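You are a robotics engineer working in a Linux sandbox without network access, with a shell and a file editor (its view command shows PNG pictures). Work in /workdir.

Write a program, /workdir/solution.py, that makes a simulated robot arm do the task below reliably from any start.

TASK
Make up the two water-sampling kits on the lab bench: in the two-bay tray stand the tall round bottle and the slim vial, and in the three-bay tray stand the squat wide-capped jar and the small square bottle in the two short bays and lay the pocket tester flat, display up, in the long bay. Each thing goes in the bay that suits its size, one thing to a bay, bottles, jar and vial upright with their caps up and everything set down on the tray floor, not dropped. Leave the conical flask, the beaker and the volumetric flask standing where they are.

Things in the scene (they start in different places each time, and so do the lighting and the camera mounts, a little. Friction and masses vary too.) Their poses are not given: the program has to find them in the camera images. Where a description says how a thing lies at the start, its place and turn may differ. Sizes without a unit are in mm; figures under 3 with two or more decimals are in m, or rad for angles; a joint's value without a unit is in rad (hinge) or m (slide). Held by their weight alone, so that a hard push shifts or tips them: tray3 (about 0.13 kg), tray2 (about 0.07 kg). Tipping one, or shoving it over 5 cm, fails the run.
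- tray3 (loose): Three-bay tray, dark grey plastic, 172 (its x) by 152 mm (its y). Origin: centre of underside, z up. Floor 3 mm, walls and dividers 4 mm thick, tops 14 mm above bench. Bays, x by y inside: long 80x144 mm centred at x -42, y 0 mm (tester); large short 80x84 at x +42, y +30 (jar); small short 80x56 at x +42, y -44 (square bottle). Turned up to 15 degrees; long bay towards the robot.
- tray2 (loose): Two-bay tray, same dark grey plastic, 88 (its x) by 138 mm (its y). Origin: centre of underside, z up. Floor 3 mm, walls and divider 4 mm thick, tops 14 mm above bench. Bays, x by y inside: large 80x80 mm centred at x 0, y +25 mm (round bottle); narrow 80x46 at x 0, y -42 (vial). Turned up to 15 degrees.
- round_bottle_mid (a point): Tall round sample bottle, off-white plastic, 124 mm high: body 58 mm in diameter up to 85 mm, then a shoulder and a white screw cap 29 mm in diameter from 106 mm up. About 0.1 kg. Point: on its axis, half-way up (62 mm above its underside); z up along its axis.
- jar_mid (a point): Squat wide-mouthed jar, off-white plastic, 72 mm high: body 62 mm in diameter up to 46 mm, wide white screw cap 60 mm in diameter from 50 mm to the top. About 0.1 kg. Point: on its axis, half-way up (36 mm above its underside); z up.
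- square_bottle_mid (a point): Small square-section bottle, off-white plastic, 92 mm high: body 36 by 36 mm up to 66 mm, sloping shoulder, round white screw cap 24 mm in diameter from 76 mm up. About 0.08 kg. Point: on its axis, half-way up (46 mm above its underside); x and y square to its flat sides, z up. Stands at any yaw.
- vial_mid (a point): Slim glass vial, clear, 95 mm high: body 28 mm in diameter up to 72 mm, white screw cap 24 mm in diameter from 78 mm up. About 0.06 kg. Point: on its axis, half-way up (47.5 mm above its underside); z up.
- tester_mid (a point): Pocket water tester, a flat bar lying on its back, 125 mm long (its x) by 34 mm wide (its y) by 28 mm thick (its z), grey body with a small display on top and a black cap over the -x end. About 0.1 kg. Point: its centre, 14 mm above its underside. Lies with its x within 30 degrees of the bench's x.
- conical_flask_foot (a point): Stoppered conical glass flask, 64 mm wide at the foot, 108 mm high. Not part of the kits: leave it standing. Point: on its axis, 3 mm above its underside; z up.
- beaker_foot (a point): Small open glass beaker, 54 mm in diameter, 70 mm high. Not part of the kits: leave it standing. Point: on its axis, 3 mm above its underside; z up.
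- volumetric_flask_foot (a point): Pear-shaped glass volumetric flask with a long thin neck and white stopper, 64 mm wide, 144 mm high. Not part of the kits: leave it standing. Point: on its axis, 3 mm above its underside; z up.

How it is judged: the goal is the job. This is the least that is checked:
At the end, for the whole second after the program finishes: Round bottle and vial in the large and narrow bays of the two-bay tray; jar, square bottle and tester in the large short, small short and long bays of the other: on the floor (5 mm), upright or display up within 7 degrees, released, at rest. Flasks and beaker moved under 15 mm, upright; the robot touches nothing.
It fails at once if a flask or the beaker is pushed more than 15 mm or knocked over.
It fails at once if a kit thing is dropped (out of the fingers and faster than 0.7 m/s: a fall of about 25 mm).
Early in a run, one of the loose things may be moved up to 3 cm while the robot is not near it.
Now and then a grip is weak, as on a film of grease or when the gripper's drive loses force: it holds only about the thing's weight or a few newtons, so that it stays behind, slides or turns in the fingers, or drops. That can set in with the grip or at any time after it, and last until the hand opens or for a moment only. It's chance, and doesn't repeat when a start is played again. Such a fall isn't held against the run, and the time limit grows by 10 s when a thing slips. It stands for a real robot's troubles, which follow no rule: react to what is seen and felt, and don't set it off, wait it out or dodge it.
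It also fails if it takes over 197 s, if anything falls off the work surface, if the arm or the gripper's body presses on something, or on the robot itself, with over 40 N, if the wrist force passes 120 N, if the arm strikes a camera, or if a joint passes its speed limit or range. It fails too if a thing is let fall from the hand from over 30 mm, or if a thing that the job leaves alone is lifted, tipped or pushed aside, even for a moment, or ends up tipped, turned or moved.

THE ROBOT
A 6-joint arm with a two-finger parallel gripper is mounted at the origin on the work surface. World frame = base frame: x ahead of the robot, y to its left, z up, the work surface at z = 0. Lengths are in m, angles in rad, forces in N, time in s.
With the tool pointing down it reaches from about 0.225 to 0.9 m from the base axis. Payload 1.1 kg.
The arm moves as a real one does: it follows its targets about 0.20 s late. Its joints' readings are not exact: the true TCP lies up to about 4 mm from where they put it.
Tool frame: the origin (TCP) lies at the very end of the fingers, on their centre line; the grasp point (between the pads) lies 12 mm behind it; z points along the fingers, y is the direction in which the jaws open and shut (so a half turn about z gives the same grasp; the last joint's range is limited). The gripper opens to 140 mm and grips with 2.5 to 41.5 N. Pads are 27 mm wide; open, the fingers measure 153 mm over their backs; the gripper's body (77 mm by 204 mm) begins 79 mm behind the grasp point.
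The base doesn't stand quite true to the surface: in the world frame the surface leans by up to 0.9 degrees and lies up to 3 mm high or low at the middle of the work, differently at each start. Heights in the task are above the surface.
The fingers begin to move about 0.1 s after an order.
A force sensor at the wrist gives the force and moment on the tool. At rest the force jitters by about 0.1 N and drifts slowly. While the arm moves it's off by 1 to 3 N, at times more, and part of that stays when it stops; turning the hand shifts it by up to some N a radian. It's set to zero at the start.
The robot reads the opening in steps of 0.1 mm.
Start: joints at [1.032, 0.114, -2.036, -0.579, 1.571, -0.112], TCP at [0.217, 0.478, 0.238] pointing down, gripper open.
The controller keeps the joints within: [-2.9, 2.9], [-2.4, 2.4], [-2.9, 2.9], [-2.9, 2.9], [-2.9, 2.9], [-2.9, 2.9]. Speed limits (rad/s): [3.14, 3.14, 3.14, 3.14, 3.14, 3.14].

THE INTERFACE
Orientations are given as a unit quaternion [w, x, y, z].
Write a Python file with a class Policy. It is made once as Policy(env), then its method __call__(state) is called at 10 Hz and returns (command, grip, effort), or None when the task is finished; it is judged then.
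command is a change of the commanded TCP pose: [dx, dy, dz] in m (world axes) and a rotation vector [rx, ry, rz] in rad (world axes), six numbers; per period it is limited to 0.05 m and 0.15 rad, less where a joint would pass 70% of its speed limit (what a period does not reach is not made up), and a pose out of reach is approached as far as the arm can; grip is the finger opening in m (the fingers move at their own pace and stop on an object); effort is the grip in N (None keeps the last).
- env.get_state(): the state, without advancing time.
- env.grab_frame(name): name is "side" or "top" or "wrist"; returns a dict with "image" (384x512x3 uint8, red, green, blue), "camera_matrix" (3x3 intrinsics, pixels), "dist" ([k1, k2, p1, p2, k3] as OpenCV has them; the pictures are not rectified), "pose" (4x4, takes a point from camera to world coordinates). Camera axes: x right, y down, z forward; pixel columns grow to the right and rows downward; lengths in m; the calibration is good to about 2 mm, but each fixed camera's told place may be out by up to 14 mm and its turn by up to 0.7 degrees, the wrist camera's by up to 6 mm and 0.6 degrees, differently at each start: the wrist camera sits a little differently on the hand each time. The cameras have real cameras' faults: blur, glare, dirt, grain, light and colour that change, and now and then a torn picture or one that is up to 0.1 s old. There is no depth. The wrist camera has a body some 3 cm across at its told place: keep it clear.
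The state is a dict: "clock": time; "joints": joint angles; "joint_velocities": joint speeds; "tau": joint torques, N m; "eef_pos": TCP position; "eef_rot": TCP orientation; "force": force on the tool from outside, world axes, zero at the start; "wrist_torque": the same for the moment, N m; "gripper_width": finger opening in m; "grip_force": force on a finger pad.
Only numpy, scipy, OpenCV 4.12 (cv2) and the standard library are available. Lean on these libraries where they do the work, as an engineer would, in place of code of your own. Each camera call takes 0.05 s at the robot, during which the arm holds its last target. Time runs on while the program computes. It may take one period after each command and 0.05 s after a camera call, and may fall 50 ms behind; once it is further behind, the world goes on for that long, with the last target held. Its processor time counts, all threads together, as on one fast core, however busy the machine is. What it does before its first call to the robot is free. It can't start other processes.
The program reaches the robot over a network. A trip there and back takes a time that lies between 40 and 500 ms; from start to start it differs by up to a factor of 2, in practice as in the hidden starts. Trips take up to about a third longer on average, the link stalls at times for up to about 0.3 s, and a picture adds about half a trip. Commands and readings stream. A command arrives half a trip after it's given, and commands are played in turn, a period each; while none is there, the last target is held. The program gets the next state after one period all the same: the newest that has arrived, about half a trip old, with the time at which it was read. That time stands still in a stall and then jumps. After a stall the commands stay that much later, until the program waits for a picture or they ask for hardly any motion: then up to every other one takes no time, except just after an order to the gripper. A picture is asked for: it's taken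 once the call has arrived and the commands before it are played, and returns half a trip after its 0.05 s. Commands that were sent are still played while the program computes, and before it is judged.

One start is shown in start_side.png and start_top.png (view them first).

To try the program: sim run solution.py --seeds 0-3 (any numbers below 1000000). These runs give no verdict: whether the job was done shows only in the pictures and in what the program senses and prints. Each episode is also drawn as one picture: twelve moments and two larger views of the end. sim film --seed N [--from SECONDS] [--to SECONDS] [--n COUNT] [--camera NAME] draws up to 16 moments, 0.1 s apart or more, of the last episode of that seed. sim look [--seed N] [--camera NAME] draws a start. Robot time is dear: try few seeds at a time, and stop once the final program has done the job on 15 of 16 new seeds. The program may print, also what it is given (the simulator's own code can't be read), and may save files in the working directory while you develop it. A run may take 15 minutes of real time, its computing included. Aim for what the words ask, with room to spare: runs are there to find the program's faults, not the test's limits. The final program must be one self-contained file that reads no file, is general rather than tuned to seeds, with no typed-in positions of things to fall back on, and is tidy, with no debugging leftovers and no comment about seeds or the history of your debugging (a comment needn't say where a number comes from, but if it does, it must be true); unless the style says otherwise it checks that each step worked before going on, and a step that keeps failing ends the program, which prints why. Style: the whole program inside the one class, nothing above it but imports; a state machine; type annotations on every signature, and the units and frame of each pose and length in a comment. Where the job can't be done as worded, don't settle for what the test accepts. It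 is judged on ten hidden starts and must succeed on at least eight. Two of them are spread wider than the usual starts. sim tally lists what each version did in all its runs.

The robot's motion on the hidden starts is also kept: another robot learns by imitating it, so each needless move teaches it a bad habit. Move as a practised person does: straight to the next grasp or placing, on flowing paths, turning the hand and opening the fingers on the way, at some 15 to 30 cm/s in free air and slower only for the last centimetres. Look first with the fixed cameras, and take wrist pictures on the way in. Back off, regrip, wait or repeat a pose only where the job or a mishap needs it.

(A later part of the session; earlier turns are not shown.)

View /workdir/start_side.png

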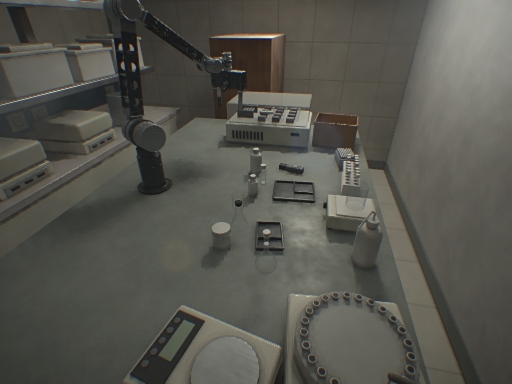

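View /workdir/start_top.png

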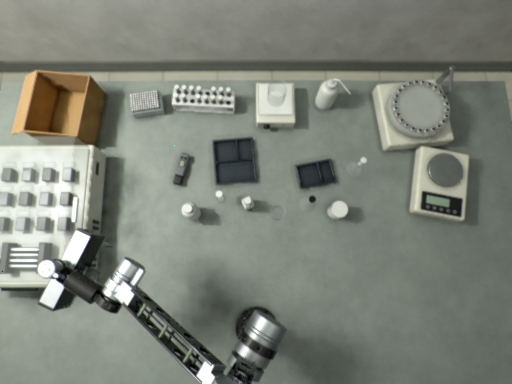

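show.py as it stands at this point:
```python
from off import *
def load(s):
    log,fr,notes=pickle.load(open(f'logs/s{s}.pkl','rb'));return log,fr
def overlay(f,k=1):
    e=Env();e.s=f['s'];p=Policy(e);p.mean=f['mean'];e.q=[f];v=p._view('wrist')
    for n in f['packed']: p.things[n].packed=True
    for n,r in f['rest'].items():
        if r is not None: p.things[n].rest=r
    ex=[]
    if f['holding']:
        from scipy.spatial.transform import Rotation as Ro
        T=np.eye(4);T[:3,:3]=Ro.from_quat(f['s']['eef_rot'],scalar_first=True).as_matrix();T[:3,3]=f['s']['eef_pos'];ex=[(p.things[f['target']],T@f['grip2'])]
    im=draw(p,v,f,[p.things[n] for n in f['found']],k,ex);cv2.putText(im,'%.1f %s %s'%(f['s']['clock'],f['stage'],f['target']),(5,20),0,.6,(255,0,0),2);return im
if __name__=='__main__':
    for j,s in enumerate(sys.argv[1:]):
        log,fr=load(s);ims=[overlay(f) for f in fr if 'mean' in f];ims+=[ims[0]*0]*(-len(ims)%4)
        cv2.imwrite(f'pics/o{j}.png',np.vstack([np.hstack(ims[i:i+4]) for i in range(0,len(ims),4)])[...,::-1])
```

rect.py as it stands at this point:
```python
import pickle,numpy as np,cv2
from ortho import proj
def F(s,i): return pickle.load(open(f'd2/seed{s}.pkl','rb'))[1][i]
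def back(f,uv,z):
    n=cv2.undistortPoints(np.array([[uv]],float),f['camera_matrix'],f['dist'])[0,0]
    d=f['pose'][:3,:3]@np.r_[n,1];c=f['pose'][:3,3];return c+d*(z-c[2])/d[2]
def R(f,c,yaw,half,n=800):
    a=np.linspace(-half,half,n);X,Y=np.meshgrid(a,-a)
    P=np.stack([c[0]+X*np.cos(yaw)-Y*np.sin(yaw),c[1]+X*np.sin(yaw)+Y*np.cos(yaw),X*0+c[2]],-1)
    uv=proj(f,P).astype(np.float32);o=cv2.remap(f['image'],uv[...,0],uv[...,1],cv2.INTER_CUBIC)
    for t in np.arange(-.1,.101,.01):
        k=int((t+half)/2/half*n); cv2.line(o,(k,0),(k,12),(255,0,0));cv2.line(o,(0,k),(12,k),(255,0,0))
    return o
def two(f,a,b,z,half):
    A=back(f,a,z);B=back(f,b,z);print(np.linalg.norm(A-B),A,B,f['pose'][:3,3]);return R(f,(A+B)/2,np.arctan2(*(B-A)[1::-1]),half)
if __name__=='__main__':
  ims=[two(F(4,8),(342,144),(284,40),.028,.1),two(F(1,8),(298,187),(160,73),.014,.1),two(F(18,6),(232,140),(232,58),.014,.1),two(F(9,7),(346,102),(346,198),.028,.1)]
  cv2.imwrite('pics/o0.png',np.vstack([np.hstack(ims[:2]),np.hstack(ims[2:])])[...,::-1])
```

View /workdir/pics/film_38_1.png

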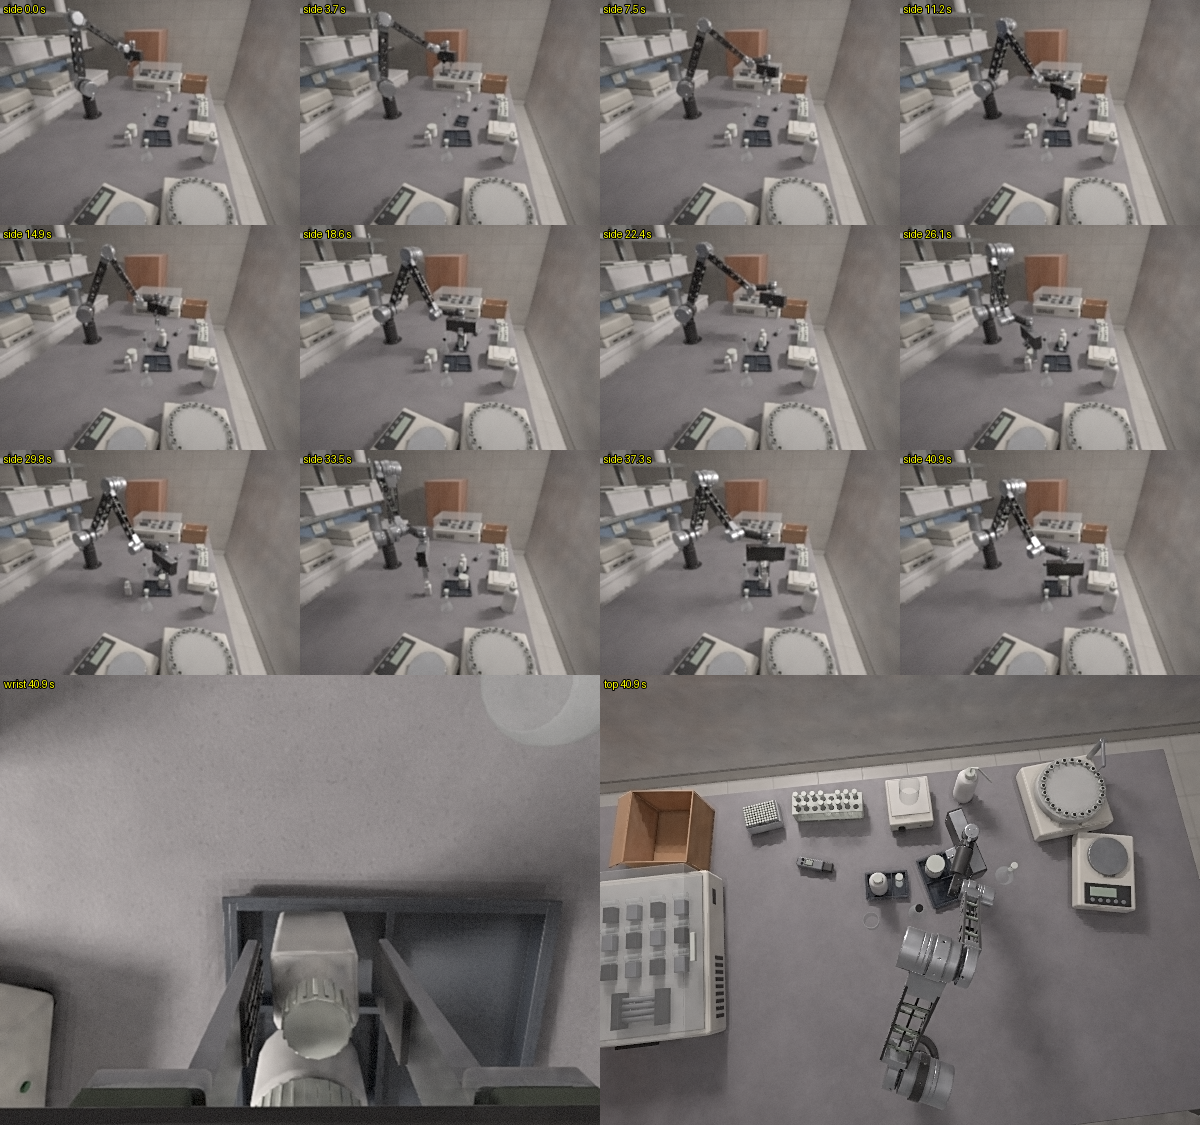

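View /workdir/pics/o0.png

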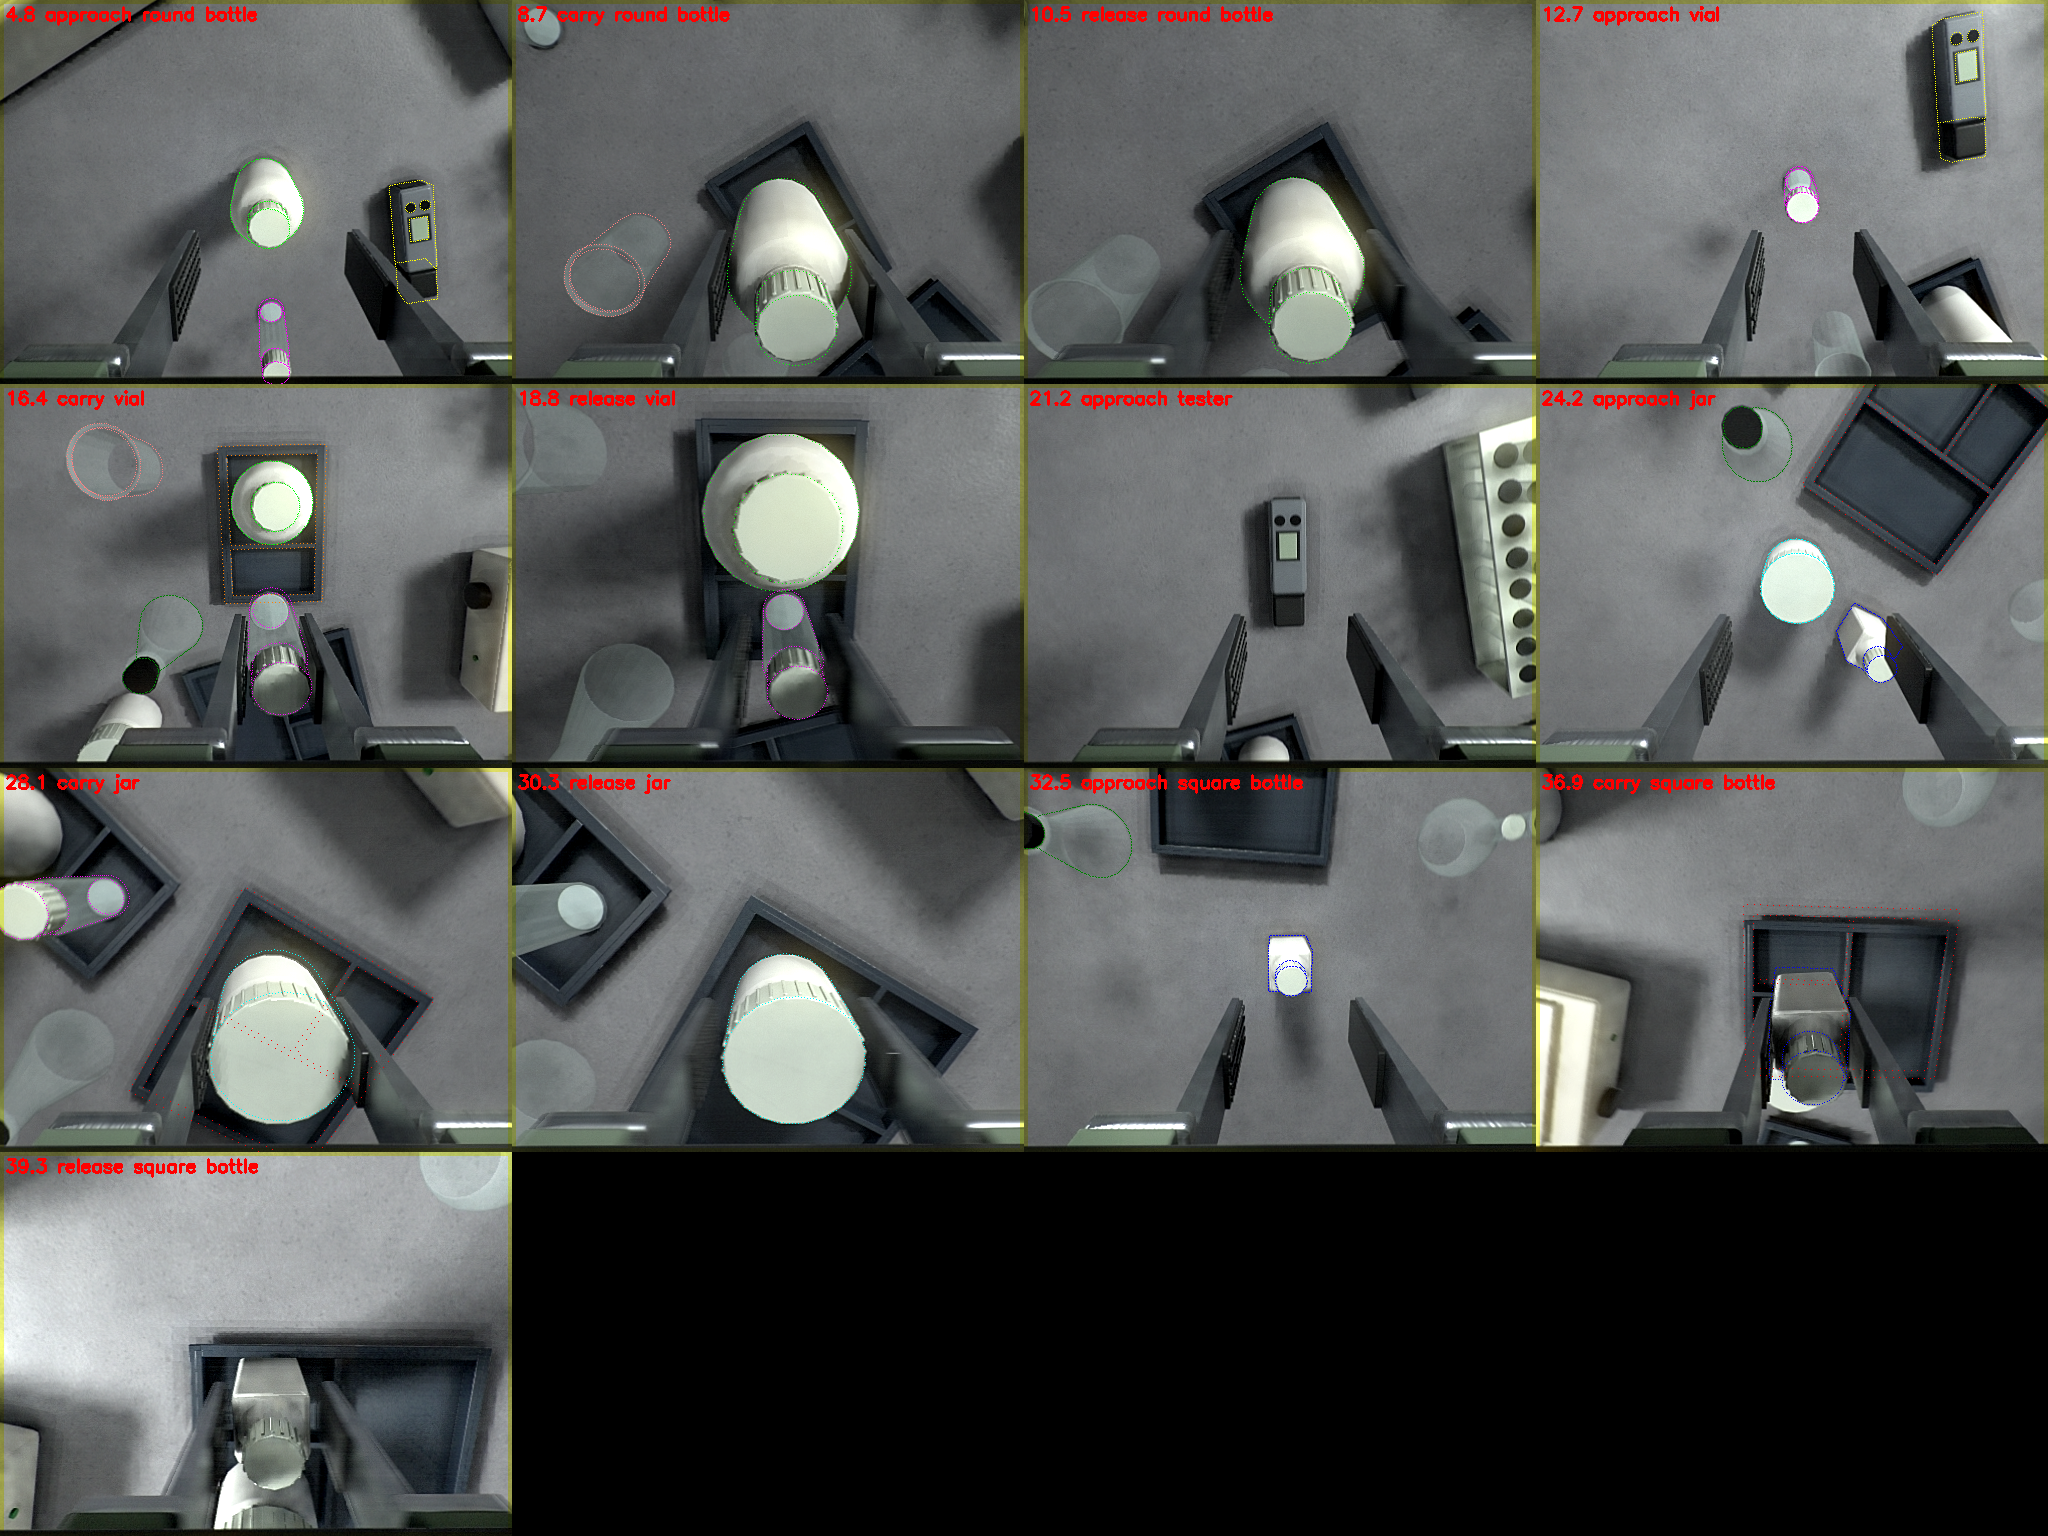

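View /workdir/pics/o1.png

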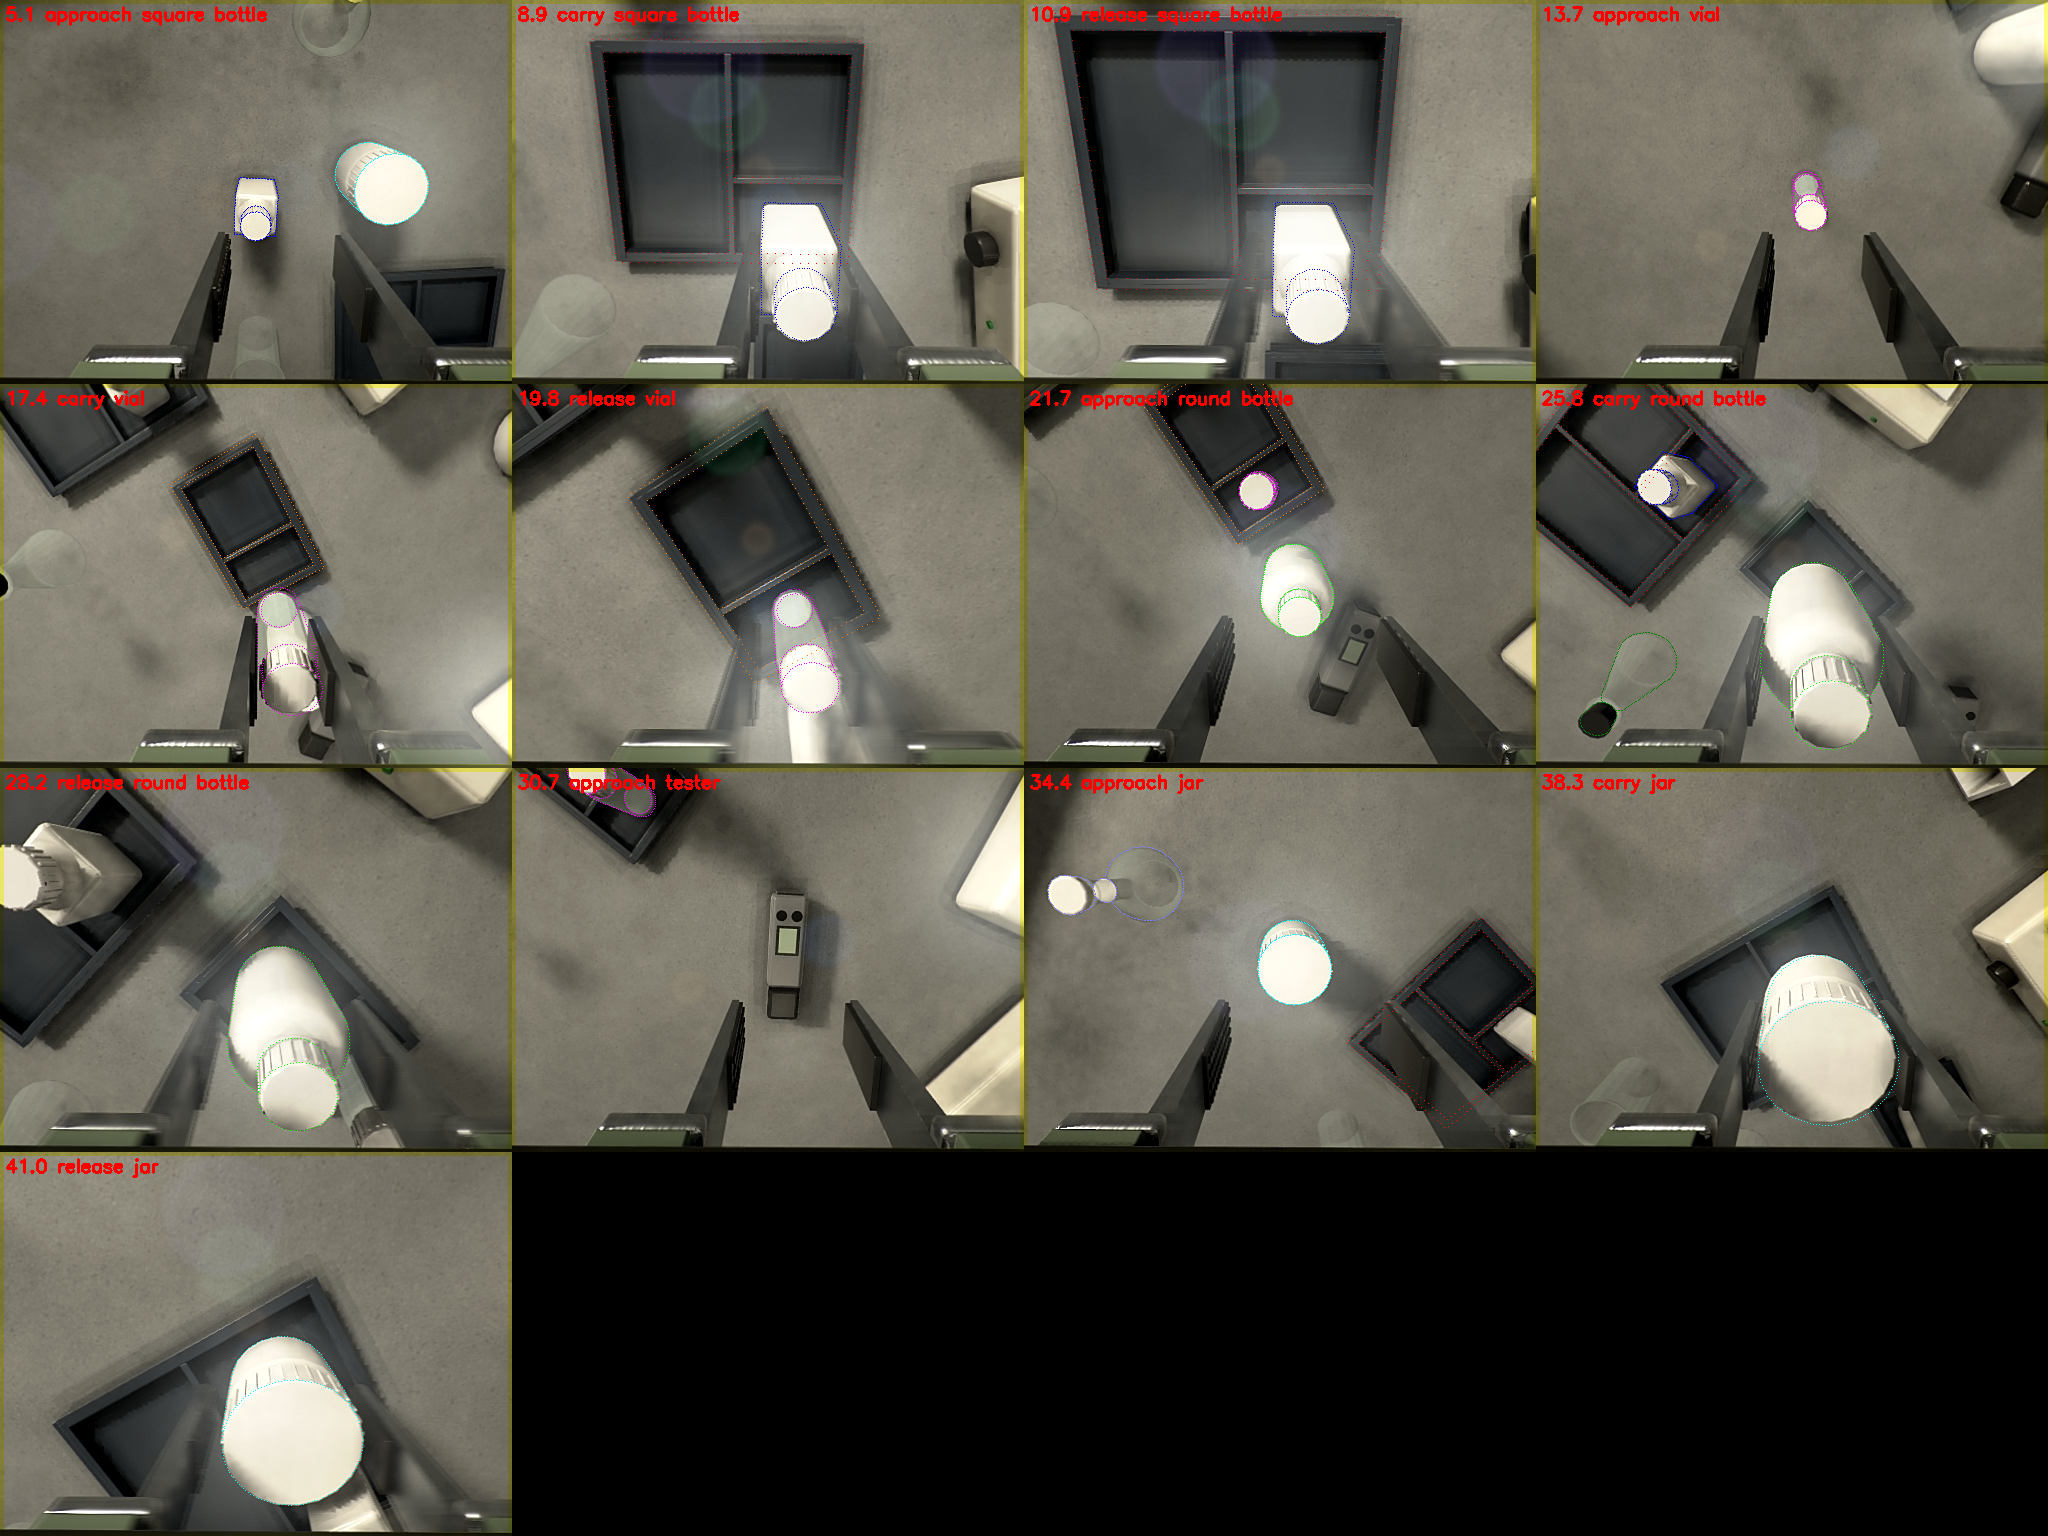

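```bash
cd /workdir; cat > trace.py <<'E'
from show import *
s=sys.argv[1];t0,t1=map(float,sys.argv[2:4]);log,fr=load(s)
for st,c,h,stage,t,put in log:
    if t0<=st['clock']<=t1: print('%.2f %-8s cmd %s got %s F %s M %s w %.1f>%.0f gf %.1f putz %.1f'%(st['clock'],stage,np.round(h[:3]*1e3,1),np.round(st['eef_pos']*1e3,1),np.round(st['force'],1),np.round(st['wrist_torque'],2),st['gripper_width']*1e3,c[1]*1e3 if c else 0,st['grip_force'],put[2]*1e3))
E
python3 trace.py 1 4.2 11.5; python3 - <<'E'
from show import *
for s in (1,2):
    log,fr=load(s)
    for i in range(1,len(log)):
        if log[i][3]=='release' and log[i-1][3]=='set_down':
            print(s,log[i][4],[(round((l[0]['eef_pos'][2]-l[5][2])*1e3,1),round(l[0]['force'][2],1)) for l in log[i-8:i+3]])
from rect import R
ims=[]
for s in (1,2):
    log,fr=load(s)
    for f in fr:
        if f['stage']=='approach' and f['target']=='tester': ims.append(cv2.resize(f['image'][100:270,200:320],None,fx=5,fy=5,interpolation=cv2.INTER_CUBIC))
cv2.imwrite('pics/o0.png',np.hstack(ims)[...,::-1])
E
```

View /workdir/pics/o0.png

```text
4.22 approach cmd [553.9 390.3 166.7] got [489.5 408.4 222.9] F [ 0.8 -0.9  0.8] M [-0.01  0.   -0.  ] w 78.0>78 gf 0.0 putz 57.3
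4.32 approach cmd [555.  390.  164.9] got [513.7 401.8 207.1] F [ 2.  -0.8 -0.5] M [-0.02 -0.03  0.  ] w 78.0>78 gf 0.0 putz 57.3
4.42 approach cmd [555.  390.  164.9] got [532.8 396.1 190. ] F [ 1.3 -0.6  0.6] M [-0.02 -0.04 -0.01] w 78.0>78 gf 0.0 putz 57.3
4.52 approach cmd [555.  390.  164.9] got [545.  392.2 176.5] F [1.6 0.2 0.1] M [-0.03 -0.05  0.01] w 78.0>78 gf 0.0 putz 57.3
4.62 grasp    cmd [550.3 386.1 163.3] got [551.2 390.7 169.4] F [ 0.8 -0.  -0.1] M [-0.01 -0.03  0.01] w 78.0>78 gf 0.0 putz 56.0
5.03 grasp    cmd [550.3 386.1 156.6] got [555.2 391.  166.5] F [-0.1 -0.1  0.2] M [-0.   -0.01  0.  ] w 78.0>78 gf 0.0 putz 56.0
5.12 grasp    cmd [550.3 386.1 143.3] got [555.3 390.9 166.2] F [ 0.1 -0.1  0.1] M [ 0.01  0.   -0.01] w 78.0>78 gf 0.0 putz 56.0
5.22 grasp    cmd [550.3 386.1 124.9] got [554.4 389.9 165.3] F [0.3 0.7 0.4] M [-0.   -0.02  0.  ] w 78.0>78 gf 0.0 putz 56.0
5.33 grasp    cmd [550.3 386.1 104.9] got [552.4 388.1 162.1] F [-0.9 -0.4  0.9] M [-0.01  0.02  0.01] w 78.0>78 gf 0.0 putz 56.0
5.42 grasp    cmd [550.3 386.1  85.5] got [552.  387.7 155.4] F [-0.1 -0.4 -0.3] M [ 0.01 -0.02 -0.  ] w 78.0>78 gf 0.0 putz 56.0
5.53 grasp    cmd [550.3 386.1  69. ] got [551.7 387.4 141.6] F [ 0.8 -0.2  1.4] M [-0.02  0.01 -0.02] w 78.0>78 gf 0.0 putz 56.0
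5.62 grasp    cmd [550.3 386.1  58.1] got [551.4 387.2 123.8] F [-0.7  0.9  0.2] M [-0.01  0.   -0.  ] w 78.0>78 gf 0.0 putz 56.0
5.72 grasp    cmd [550.3 386.1  53.2] got [551.2 387.  104.7] F [-0.4  0.5 -0.9] M [ 0.  0. -0.] w 78.0>78 gf 0.0 putz 56.0
5.83 grasp    cmd [550.3 386.1  52.1] got [550.9 386.8  86.3] F [-0.6  0.4 -0.4] M [0.03 0.01 0.01] w 78.0>78 gf 0.0 putz 56.0
5.92 grasp    cmd [550.3 386.1  52.1] got [550.5 386.6  70.9] F [-0.8  0.6 -1.7] M [-0.    0.01  0.01] w 78.0>78 gf 0.0 putz 56.0
6.03 grasp    cmd [550.3 386.1  52.1] got [550.3 386.5  60.7] F [ 0.1 -0.1 -0.4] M [-0.    0.   -0.03] w 78.0>0 gf 0.0 putz 56.0
6.12 grasp    cmd [550.3 386.1  52.1] got [550.6 386.6  55.9] F [ 0.2  0.4 -0.4] M [-0.01  0.    0.01] w 78.0>0 gf 0.0 putz 56.0
6.22 grasp    cmd [550.3 386.1  52.1] got [550.9 386.8  54.5] F [-0.1  0.5  0.1] M [-0.    0.01  0.  ] w 78.0>0 gf 0.0 putz 56.0
6.33 grasp    cmd [550.3 386.1  52.1] got [551.1 386.9  54.1] F [-0.1  0.1 -0.1] M [-0.02  0.    0.01] w 66.1>0 gf 0.0 putz 56.0
6.42 carry    cmd [550.3 386.1  53.8] got [551.2 387.   54. ] F [-0.4 -0.5  1.9] M [-0.13  0.15  0.01] w 57.7>0 gf 18.0 putz 56.0
6.53 carry    cmd [550.3 386.1  60.5] got [551.3 387.   54. ] F [-0.7 -0.9  2.9] M [-0.14  0.21  0.02] w 57.7>0 gf 18.0 putz 56.0
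6.62 carry    cmd [550.3 386.1  73.8] got [551.3 387.1  54. ] F [-0.8 -0.5  3.6] M [-0.13  0.24  0.02] w 57.7>0 gf 18.0 putz 56.0
6.72 carry    cmd [550.4 383.8  92.1] got [551.3 387.   54. ] F [-0.3 -0.7  2.9] M [-0.05  0.09  0.01] w 57.7>0 gf 18.0 putz 56.0
6.83 carry    cmd [550.5 374.5 112.1] got [549.7 386.2  54.7] F [-0.4  0.2 -2.9] M [-0.    0.01 -0.  ] w 57.7>0 gf 17.9 putz 56.0
6.92 carry    cmd [550.8 355.8 131.6] got [548.7 385.5  61.5] F [-1.6  0.5 -2.5] M [-0.03  0.01  0.01] w 57.7>0 gf 17.9 putz 56.0
7.03 carry    cmd [551.2 330.1 148.4] got [549.1 385.   75.9] F [-0.5  0.3 -1.7] M [0.05 0.01 0.  ] w 57.7>0 gf 17.9 putz 56.0
7.12 carry    cmd [551.7 302.1 159.7] got [550.3 381.2  94.5] F [-1.1  2.7 -0.7] M [0.06 0.02 0.01] w 57.7>0 gf 17.9 putz 56.0
7.22 carry    cmd [552.2 274.1 164.9] got [551.7 370.9 114.7] F [-0.6 -0.  -3.2] M [ 0.08  0.01 -0.01] w 57.7>0 gf 17.9 putz 56.0
7.33 carry    cmd [552.6 246.1 166. ] got [552.4 352.6 133.4] F [-1.2 -0.8 -0.7] M [0.05 0.02 0.  ] w 57.7>0 gf 17.9 putz 56.0
7.42 carry    cmd [553.1 218.2 166. ] got [553.3 328.7 149.2] F [-0.1  0.3 -0.7] M [0.04 0.02 0.01] w 57.7>0 gf 17.9 putz 56.0
7.53 carry    cmd [553.5 190.2 166. ] got [554. 302. 160.] F [-1.1 -0.8 -1.5] M [0.01 0.03 0.02] w 57.7>0 gf 17.9 putz 56.0
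7.62 carry    cmd [554.  162.2 163.3] got [554.3 274.2 165.5] F [-2.  -0.1 -1.2] M [ 0.  0. -0.] w 57.7>0 gf 17.9 putz 56.0
7.72 carry    cmd [554.4 134.2 153.3] got [554.2 246.  167.2] F [ 0.2 -0.6 -0.6] M [ 0.    0.01 -0.  ] w 57.7>0 gf 17.9 putz 56.0
7.83 carry    cmd [554.9 106.3 136. ] got [554.6 218.  167.7] F [-1.7  2.3  1.3] M [0.01 0.02 0.  ] w 57.7>0 gf 17.9 putz 56.0
7.92 carry    cmd [555.3  81.2 118.1] got [555.2 190.1 166.9] F [-0.6 -1.1  0.5] M [-0.01  0.01  0.  ] w 57.7>0 gf 17.9 putz 56.0
8.03 carry    cmd [555.6  63.3 106.3] got [556.1 162.2 162.5] F [-0.9  2.7  0.3] M [ 0.    0.02 -0.01] w 57.7>0 gf 17.9 putz 56.0
8.12 carry    cmd [555.7  54.5 101.7] got [557.  134.4 152.7] F [ 1.1 -0.  -0.7] M [-0.01  0.    0.02] w 57.7>0 gf 17.9 putz 56.0
8.22 carry    cmd [555.8  52.3 101. ] got [557.4 107.6 137.7] F [-0.6  0.2 -1.9] M [-0.04  0.01 -0.02] w 57.7>0 gf 17.9 putz 56.0
8.32 carry    cmd [555.8  52.3 101. ] got [556.9  84.5 122.2] F [-1.5  0.2 -2.2] M [-0.08  0.    0.01] w 57.7>0 gf 17.9 putz 56.0
8.43 carry    cmd [555.8  52.3 101. ] got [556.4  68.  111.4] F [ 0.4 -0.8 -1.5] M [-0.08 -0.   -0.  ] w 57.7>0 gf 17.9 putz 56.0
8.53 set_down cmd [555.9  52.5  96. ] got [556.5  59.  106. ] F [-0.5 -0.5 -2.1] M [-0.06  0.    0.01] w 57.7>0 gf 17.9 putz 56.8
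8.89 set_down cmd [555.9  52.5  81. ] got [556.4  53.7 102.5] F [-0.1 -0.3 -1.4] M [0.01 0.   0.01] w 57.7>0 gf 17.9 putz 56.8
8.99 set_down cmd [555.9  52.5  66. ] got [556.4  53.5 102.1] F [-0.2  0.1 -1.3] M [0.   0.03 0.  ] w 57.7>0 gf 17.9 putz 56.8
9.09 set_down cmd [555.9  52.5  60.8] got [556.8  53.4 100.1] F [-0.3 -0.2 -1.2] M [-0. -0.  0.] w 57.7>0 gf 17.9 putz 56.8
9.19 set_down cmd [555.9  52.5  60.8] got [557.3  53.3  92.8] F [ 0.5 -0.1  0.2] M [ 0.   -0.01  0.02] w 57.7>0 gf 17.9 putz 56.8
9.29 set_down cmd [555.9  52.5  59.6] got [556.7  53.3  79.9] F [ 0.8  0.9 -1.6] M [ 0.02 -0.    0.01] w 57.7>0 gf 17.9 putz 56.8
9.39 set_down cmd [555.9  52.5  58.4] got [555.5  53.2  68.3] F [-0.7 -0.1 -2.9] M [0.02 0.02 0.  ] w 57.7>0 gf 17.9 putz 56.8
9.49 set_down cmd [555.9  52.5  57.2] got [555.5  53.2  63.1] F [-0.3  0.3 -2.3] M [0.01 0.   0.  ] w 57.7>0 gf 17.9 putz 56.8
9.59 set_down cmd [555.9  52.5  56. ] got [556.3  53.2  61.9] F [-0.1  0.2 -1. ] M [ 0.   -0.01 -0.01] w 57.7>0 gf 17.9 putz 56.8
9.69 set_down cmd [555.9  52.5  54.8] got [556.7  53.2  61. ] F [ 0.4  0.1 -1.1] M [ 0.01  0.   -0.  ] w 57.7>0 gf 17.9 putz 56.8
9.79 set_down cmd [555.9  52.5  53.6] got [556.6  53.2  59.7] F [-0.1 -0.4 -0.7] M [ 0.01 -0.    0.  ] w 57.7>0 gf 17.9 putz 56.8
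9.89 set_down cmd [555.9  52.5  52.4] got [556.5  53.2  58.3] F [ 0.1 -0.3 -1.2] M [0.01 0.01 0.  ] w 57.7>0 gf 17.9 putz 56.8
9.99 set_down cmd [555.9  52.5  57.4] got [556.9  53.2  57.4] F [-2.   0.   5.1] M [0.1  0.48 0.02] w 57.8>0 gf 18.0 putz 56.8
10.09 release  cmd [555.9  52.5  57.4] got [557.8  53.3  57.4] F [-2.4  0.2 11.1] M [0.21 0.87 0.02] w 57.8>74 gf 18.1 putz 56.8
10.19 release  cmd [555.9  52.5  57.4] got [558.5  53.3  57.4] F [-3.2  0.6 14.4] M [0.29 1.07 0.03] w 57.8>74 gf 18.1 putz 56.8
10.29 approach cmd [555.9  52.5  59.1] got [558.3  53.3  57.5] F [ 1.9 -0.4  4.5] M [ 0.03 -0.23 -0.01] w 57.7>74 gf 18.0 putz 43.8
10.70 approach cmd [555.9  52.5  65.8] got [556.4  53.2  57.9] F [0.1 0.  0.2] M [-0.    0.01  0.  ] w 74.0>74 gf 0.0 putz 43.8
10.80 approach cmd [555.9  52.5  79.1] got [556.3  53.2  58.1] F [-0.1  0.2 -0.1] M [ 0.    0.01 -0.01] w 74.0>74 gf 0.0 putz 43.8
10.90 approach cmd [555.9  52.5  97.4] got [556.   53.2  58.8] F [0.2 0.2 0.2] M [ 0.01 -0.02  0.  ] w 74.0>74 gf 0.0 putz 43.8
11.00 approach cmd [555.9  52.5 117.4] got [555.1  53.2  61.7] F [-0.2 -0.8 -0.3] M [0.01 0.   0.  ] w 74.0>74 gf 0.0 putz 43.8
11.10 approach cmd [555.2  54.7 136.3] got [554.9  53.2  69.9] F [-0.6 -0.2  0. ] M [-0.    0.   -0.01] w 74.0>74 gf 0.0 putz 43.8
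11.20 approach cmd [552.2  63.6 151.1] got [555.6  53.2  83.9] F [-0.4  0.5  0.6] M [0.   0.01 0.  ] w 74.0>74 gf 0.0 putz 43.8
11.30 approach cmd [546.2  81.3 159.8] got [556.   53.2 100.7] F [-1.   1.3  0.3] M [-0.    0.    0.01] w 74.0>74 gf 0.0 putz 43.8
11.40 approach cmd [538.  105.6 162.9] got [556.   53.4 119.1] F [ 1.  -0.8 -1.9] M [-0.05 -0.   -0.01] w 74.0>74 gf 0.0 putz 43.8
11.50 approach cmd [529.1 132.1 163.4] got [555.   57.3 136.7] F [-0.3 -1.1 -0.3] M [-0.04 -0.02  0.  ] w 74.0>48 gf 0.0 putz 43.8
1 round bottle [(np.float64(23.1), np.float64(-1.6)), (np.float64(11.5), np.float64(-2.9)), (np.float64(6.3), np.float64(-2.3)), (np.float64(5.1), np.float64(-1.0)), (np.float64(4.2), np.float64(-1.1)), (np.float64(2.9), np.float64(-0.7)), (np.float64(1.5), np.float64(-1.2)), (np.float64(0.6), np.float64(5.1)), (np.float64(0.6), np.float64(11.1)), (np.float64(0.6), np.float64(14.4)), (np.float64(13.7), np.float64(4.5))]
1 vial [(np.float64(12.1), np.float64(-1.5)), (np.float64(7.5), np.float64(-0.9)), (np.float64(5.8), np.float64(-0.7)), (np.float64(4.5), np.float64(-0.3)), (np.float64(3.0), np.float64(-0.6)), (np.float64(1.6), np.float64(-0.3)), (np.float64(0.2), np.float64(-0.3)), (np.float64(-0.0), np.float64(8.8)), (np.float64(-0.1), np.float64(14.2)), (np.float64(-0.2), np.float64(17.5)), (np.float64(31.8), np.float64(6.3))]
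1 jar [(np.float64(24.0), np.float64(-2.2)), (np.float64(11.8), np.float64(-1.5)), (np.float64(6.2), np.float64(-1.9)), (np.float64(5.0), np.float64(-1.0)), (np.float64(4.2), np.float64(-1.0)), (np.float64(3.0), np.float64(-1.1)), (np.float64(1.5), np.float64(-1.0)), (np.float64(0.8), np.float64(6.2)), (np.float64(0.8), np.float64(12.3)), (np.float64(0.8), np.float64(14.2)), (np.float64(-7.4), np.float64(3.9))]
1 square bottle [(np.float64(17.9), np.float64(-1.8)), (np.float64(10.0), np.float64(-1.9)), (np.float64(6.8), np.float64(-0.6)), (np.float64(5.7), np.float64(-0.5)), (np.float64(4.4), np.float64(-0.5)), (np.float64(3.0), np.float64(-0.8)), (np.float64(1.5), np.float64(-0.2)), (np.float64(0.6), np.float64(6.0)), (np.float64(0.5), np.float64(8.9)), (np.float64(0.5), np.float64(11.7)), (np.float64(0.6), np.float64(5.0))]
2 square bottle [(np.float64(6.7), np.float64(-1.2)), (np.float64(5.1), np.float64(-0.9)), (np.float64(4.5), np.float64(-0.9)), (np.float64(3.1), np.float64(-0.6)), (np.float64(1.8), np.float64(-0.7)), (np.float64(0.4), np.float64(-0.8)), (np.float64(-0.9), np.float64(-1.0)), (np.float64(-1.9), np.float64(4.0)), (np.float64(-2.0), np.float64(7.8)), (np.float64(-3.0), np.float64(1.2)), (np.float64(-11.7), np.float64(0.7))]
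2 vial [(np.float64(47.0), np.float64(0.2)), (np.float64(29.5), np.float64(-1.9)), (np.float64(16.4), np.float64(-1.1)), (np.float64(9.2), np.float64(-0.7)), (np.float64(6.4), np.float64(-0.7)), (np.float64(5.0), np.float64(-0.7)), (np.float64(5.0), np.float64(-0.7)), (np.float64(2.8), np.float64(6.1)), (np.float64(2.7), np.float64(8.5)), (np.float64(2.7), np.float64(10.5)), (np.float64(-8.0), np.float64(13.3))]
2 round bottle [(np.float64(21.0), np.float64(-2.8)), (np.float64(12.0), np.float64(-1.9)), (np.float64(7.5), np.float64(-1.5)), (np.float64(6.0), np.float64(-1.4)), (np.float64(4.8), np.float64(-1.6)), (np.float64(3.3), np.float64(-1.6)), (np.float64(1.7), np.float64(-1.6)), (np.float64(1.6), np.float64(6.7)), (np.float64(1.6), np.float64(10.7)), (np.float64(1.6), np.float64(13.5)), (np.float64(40.4), np.float64(7.7))]
2 jar [(np.float64(20.6), np.float64(-0.8)), (np.float64(11.8), np.float64(-1.3)), (np.float64(7.4), np.float64(-1.3)), (np.float64(6.0), np.float64(-0.6)), (np.float64(4.9), np.float64(-1.2)), (np.float64(3.4), np.float64(-1.1)), (np.float64(1.9), np.float64(-0.7)), (np.float64(1.4), np.float64(5.3)), (np.float64(1.3), np.float64(9.8)), (np.float64(1.3), np.float64(13.1)), (np.float64(1.4), np.float64(7.5))]
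```

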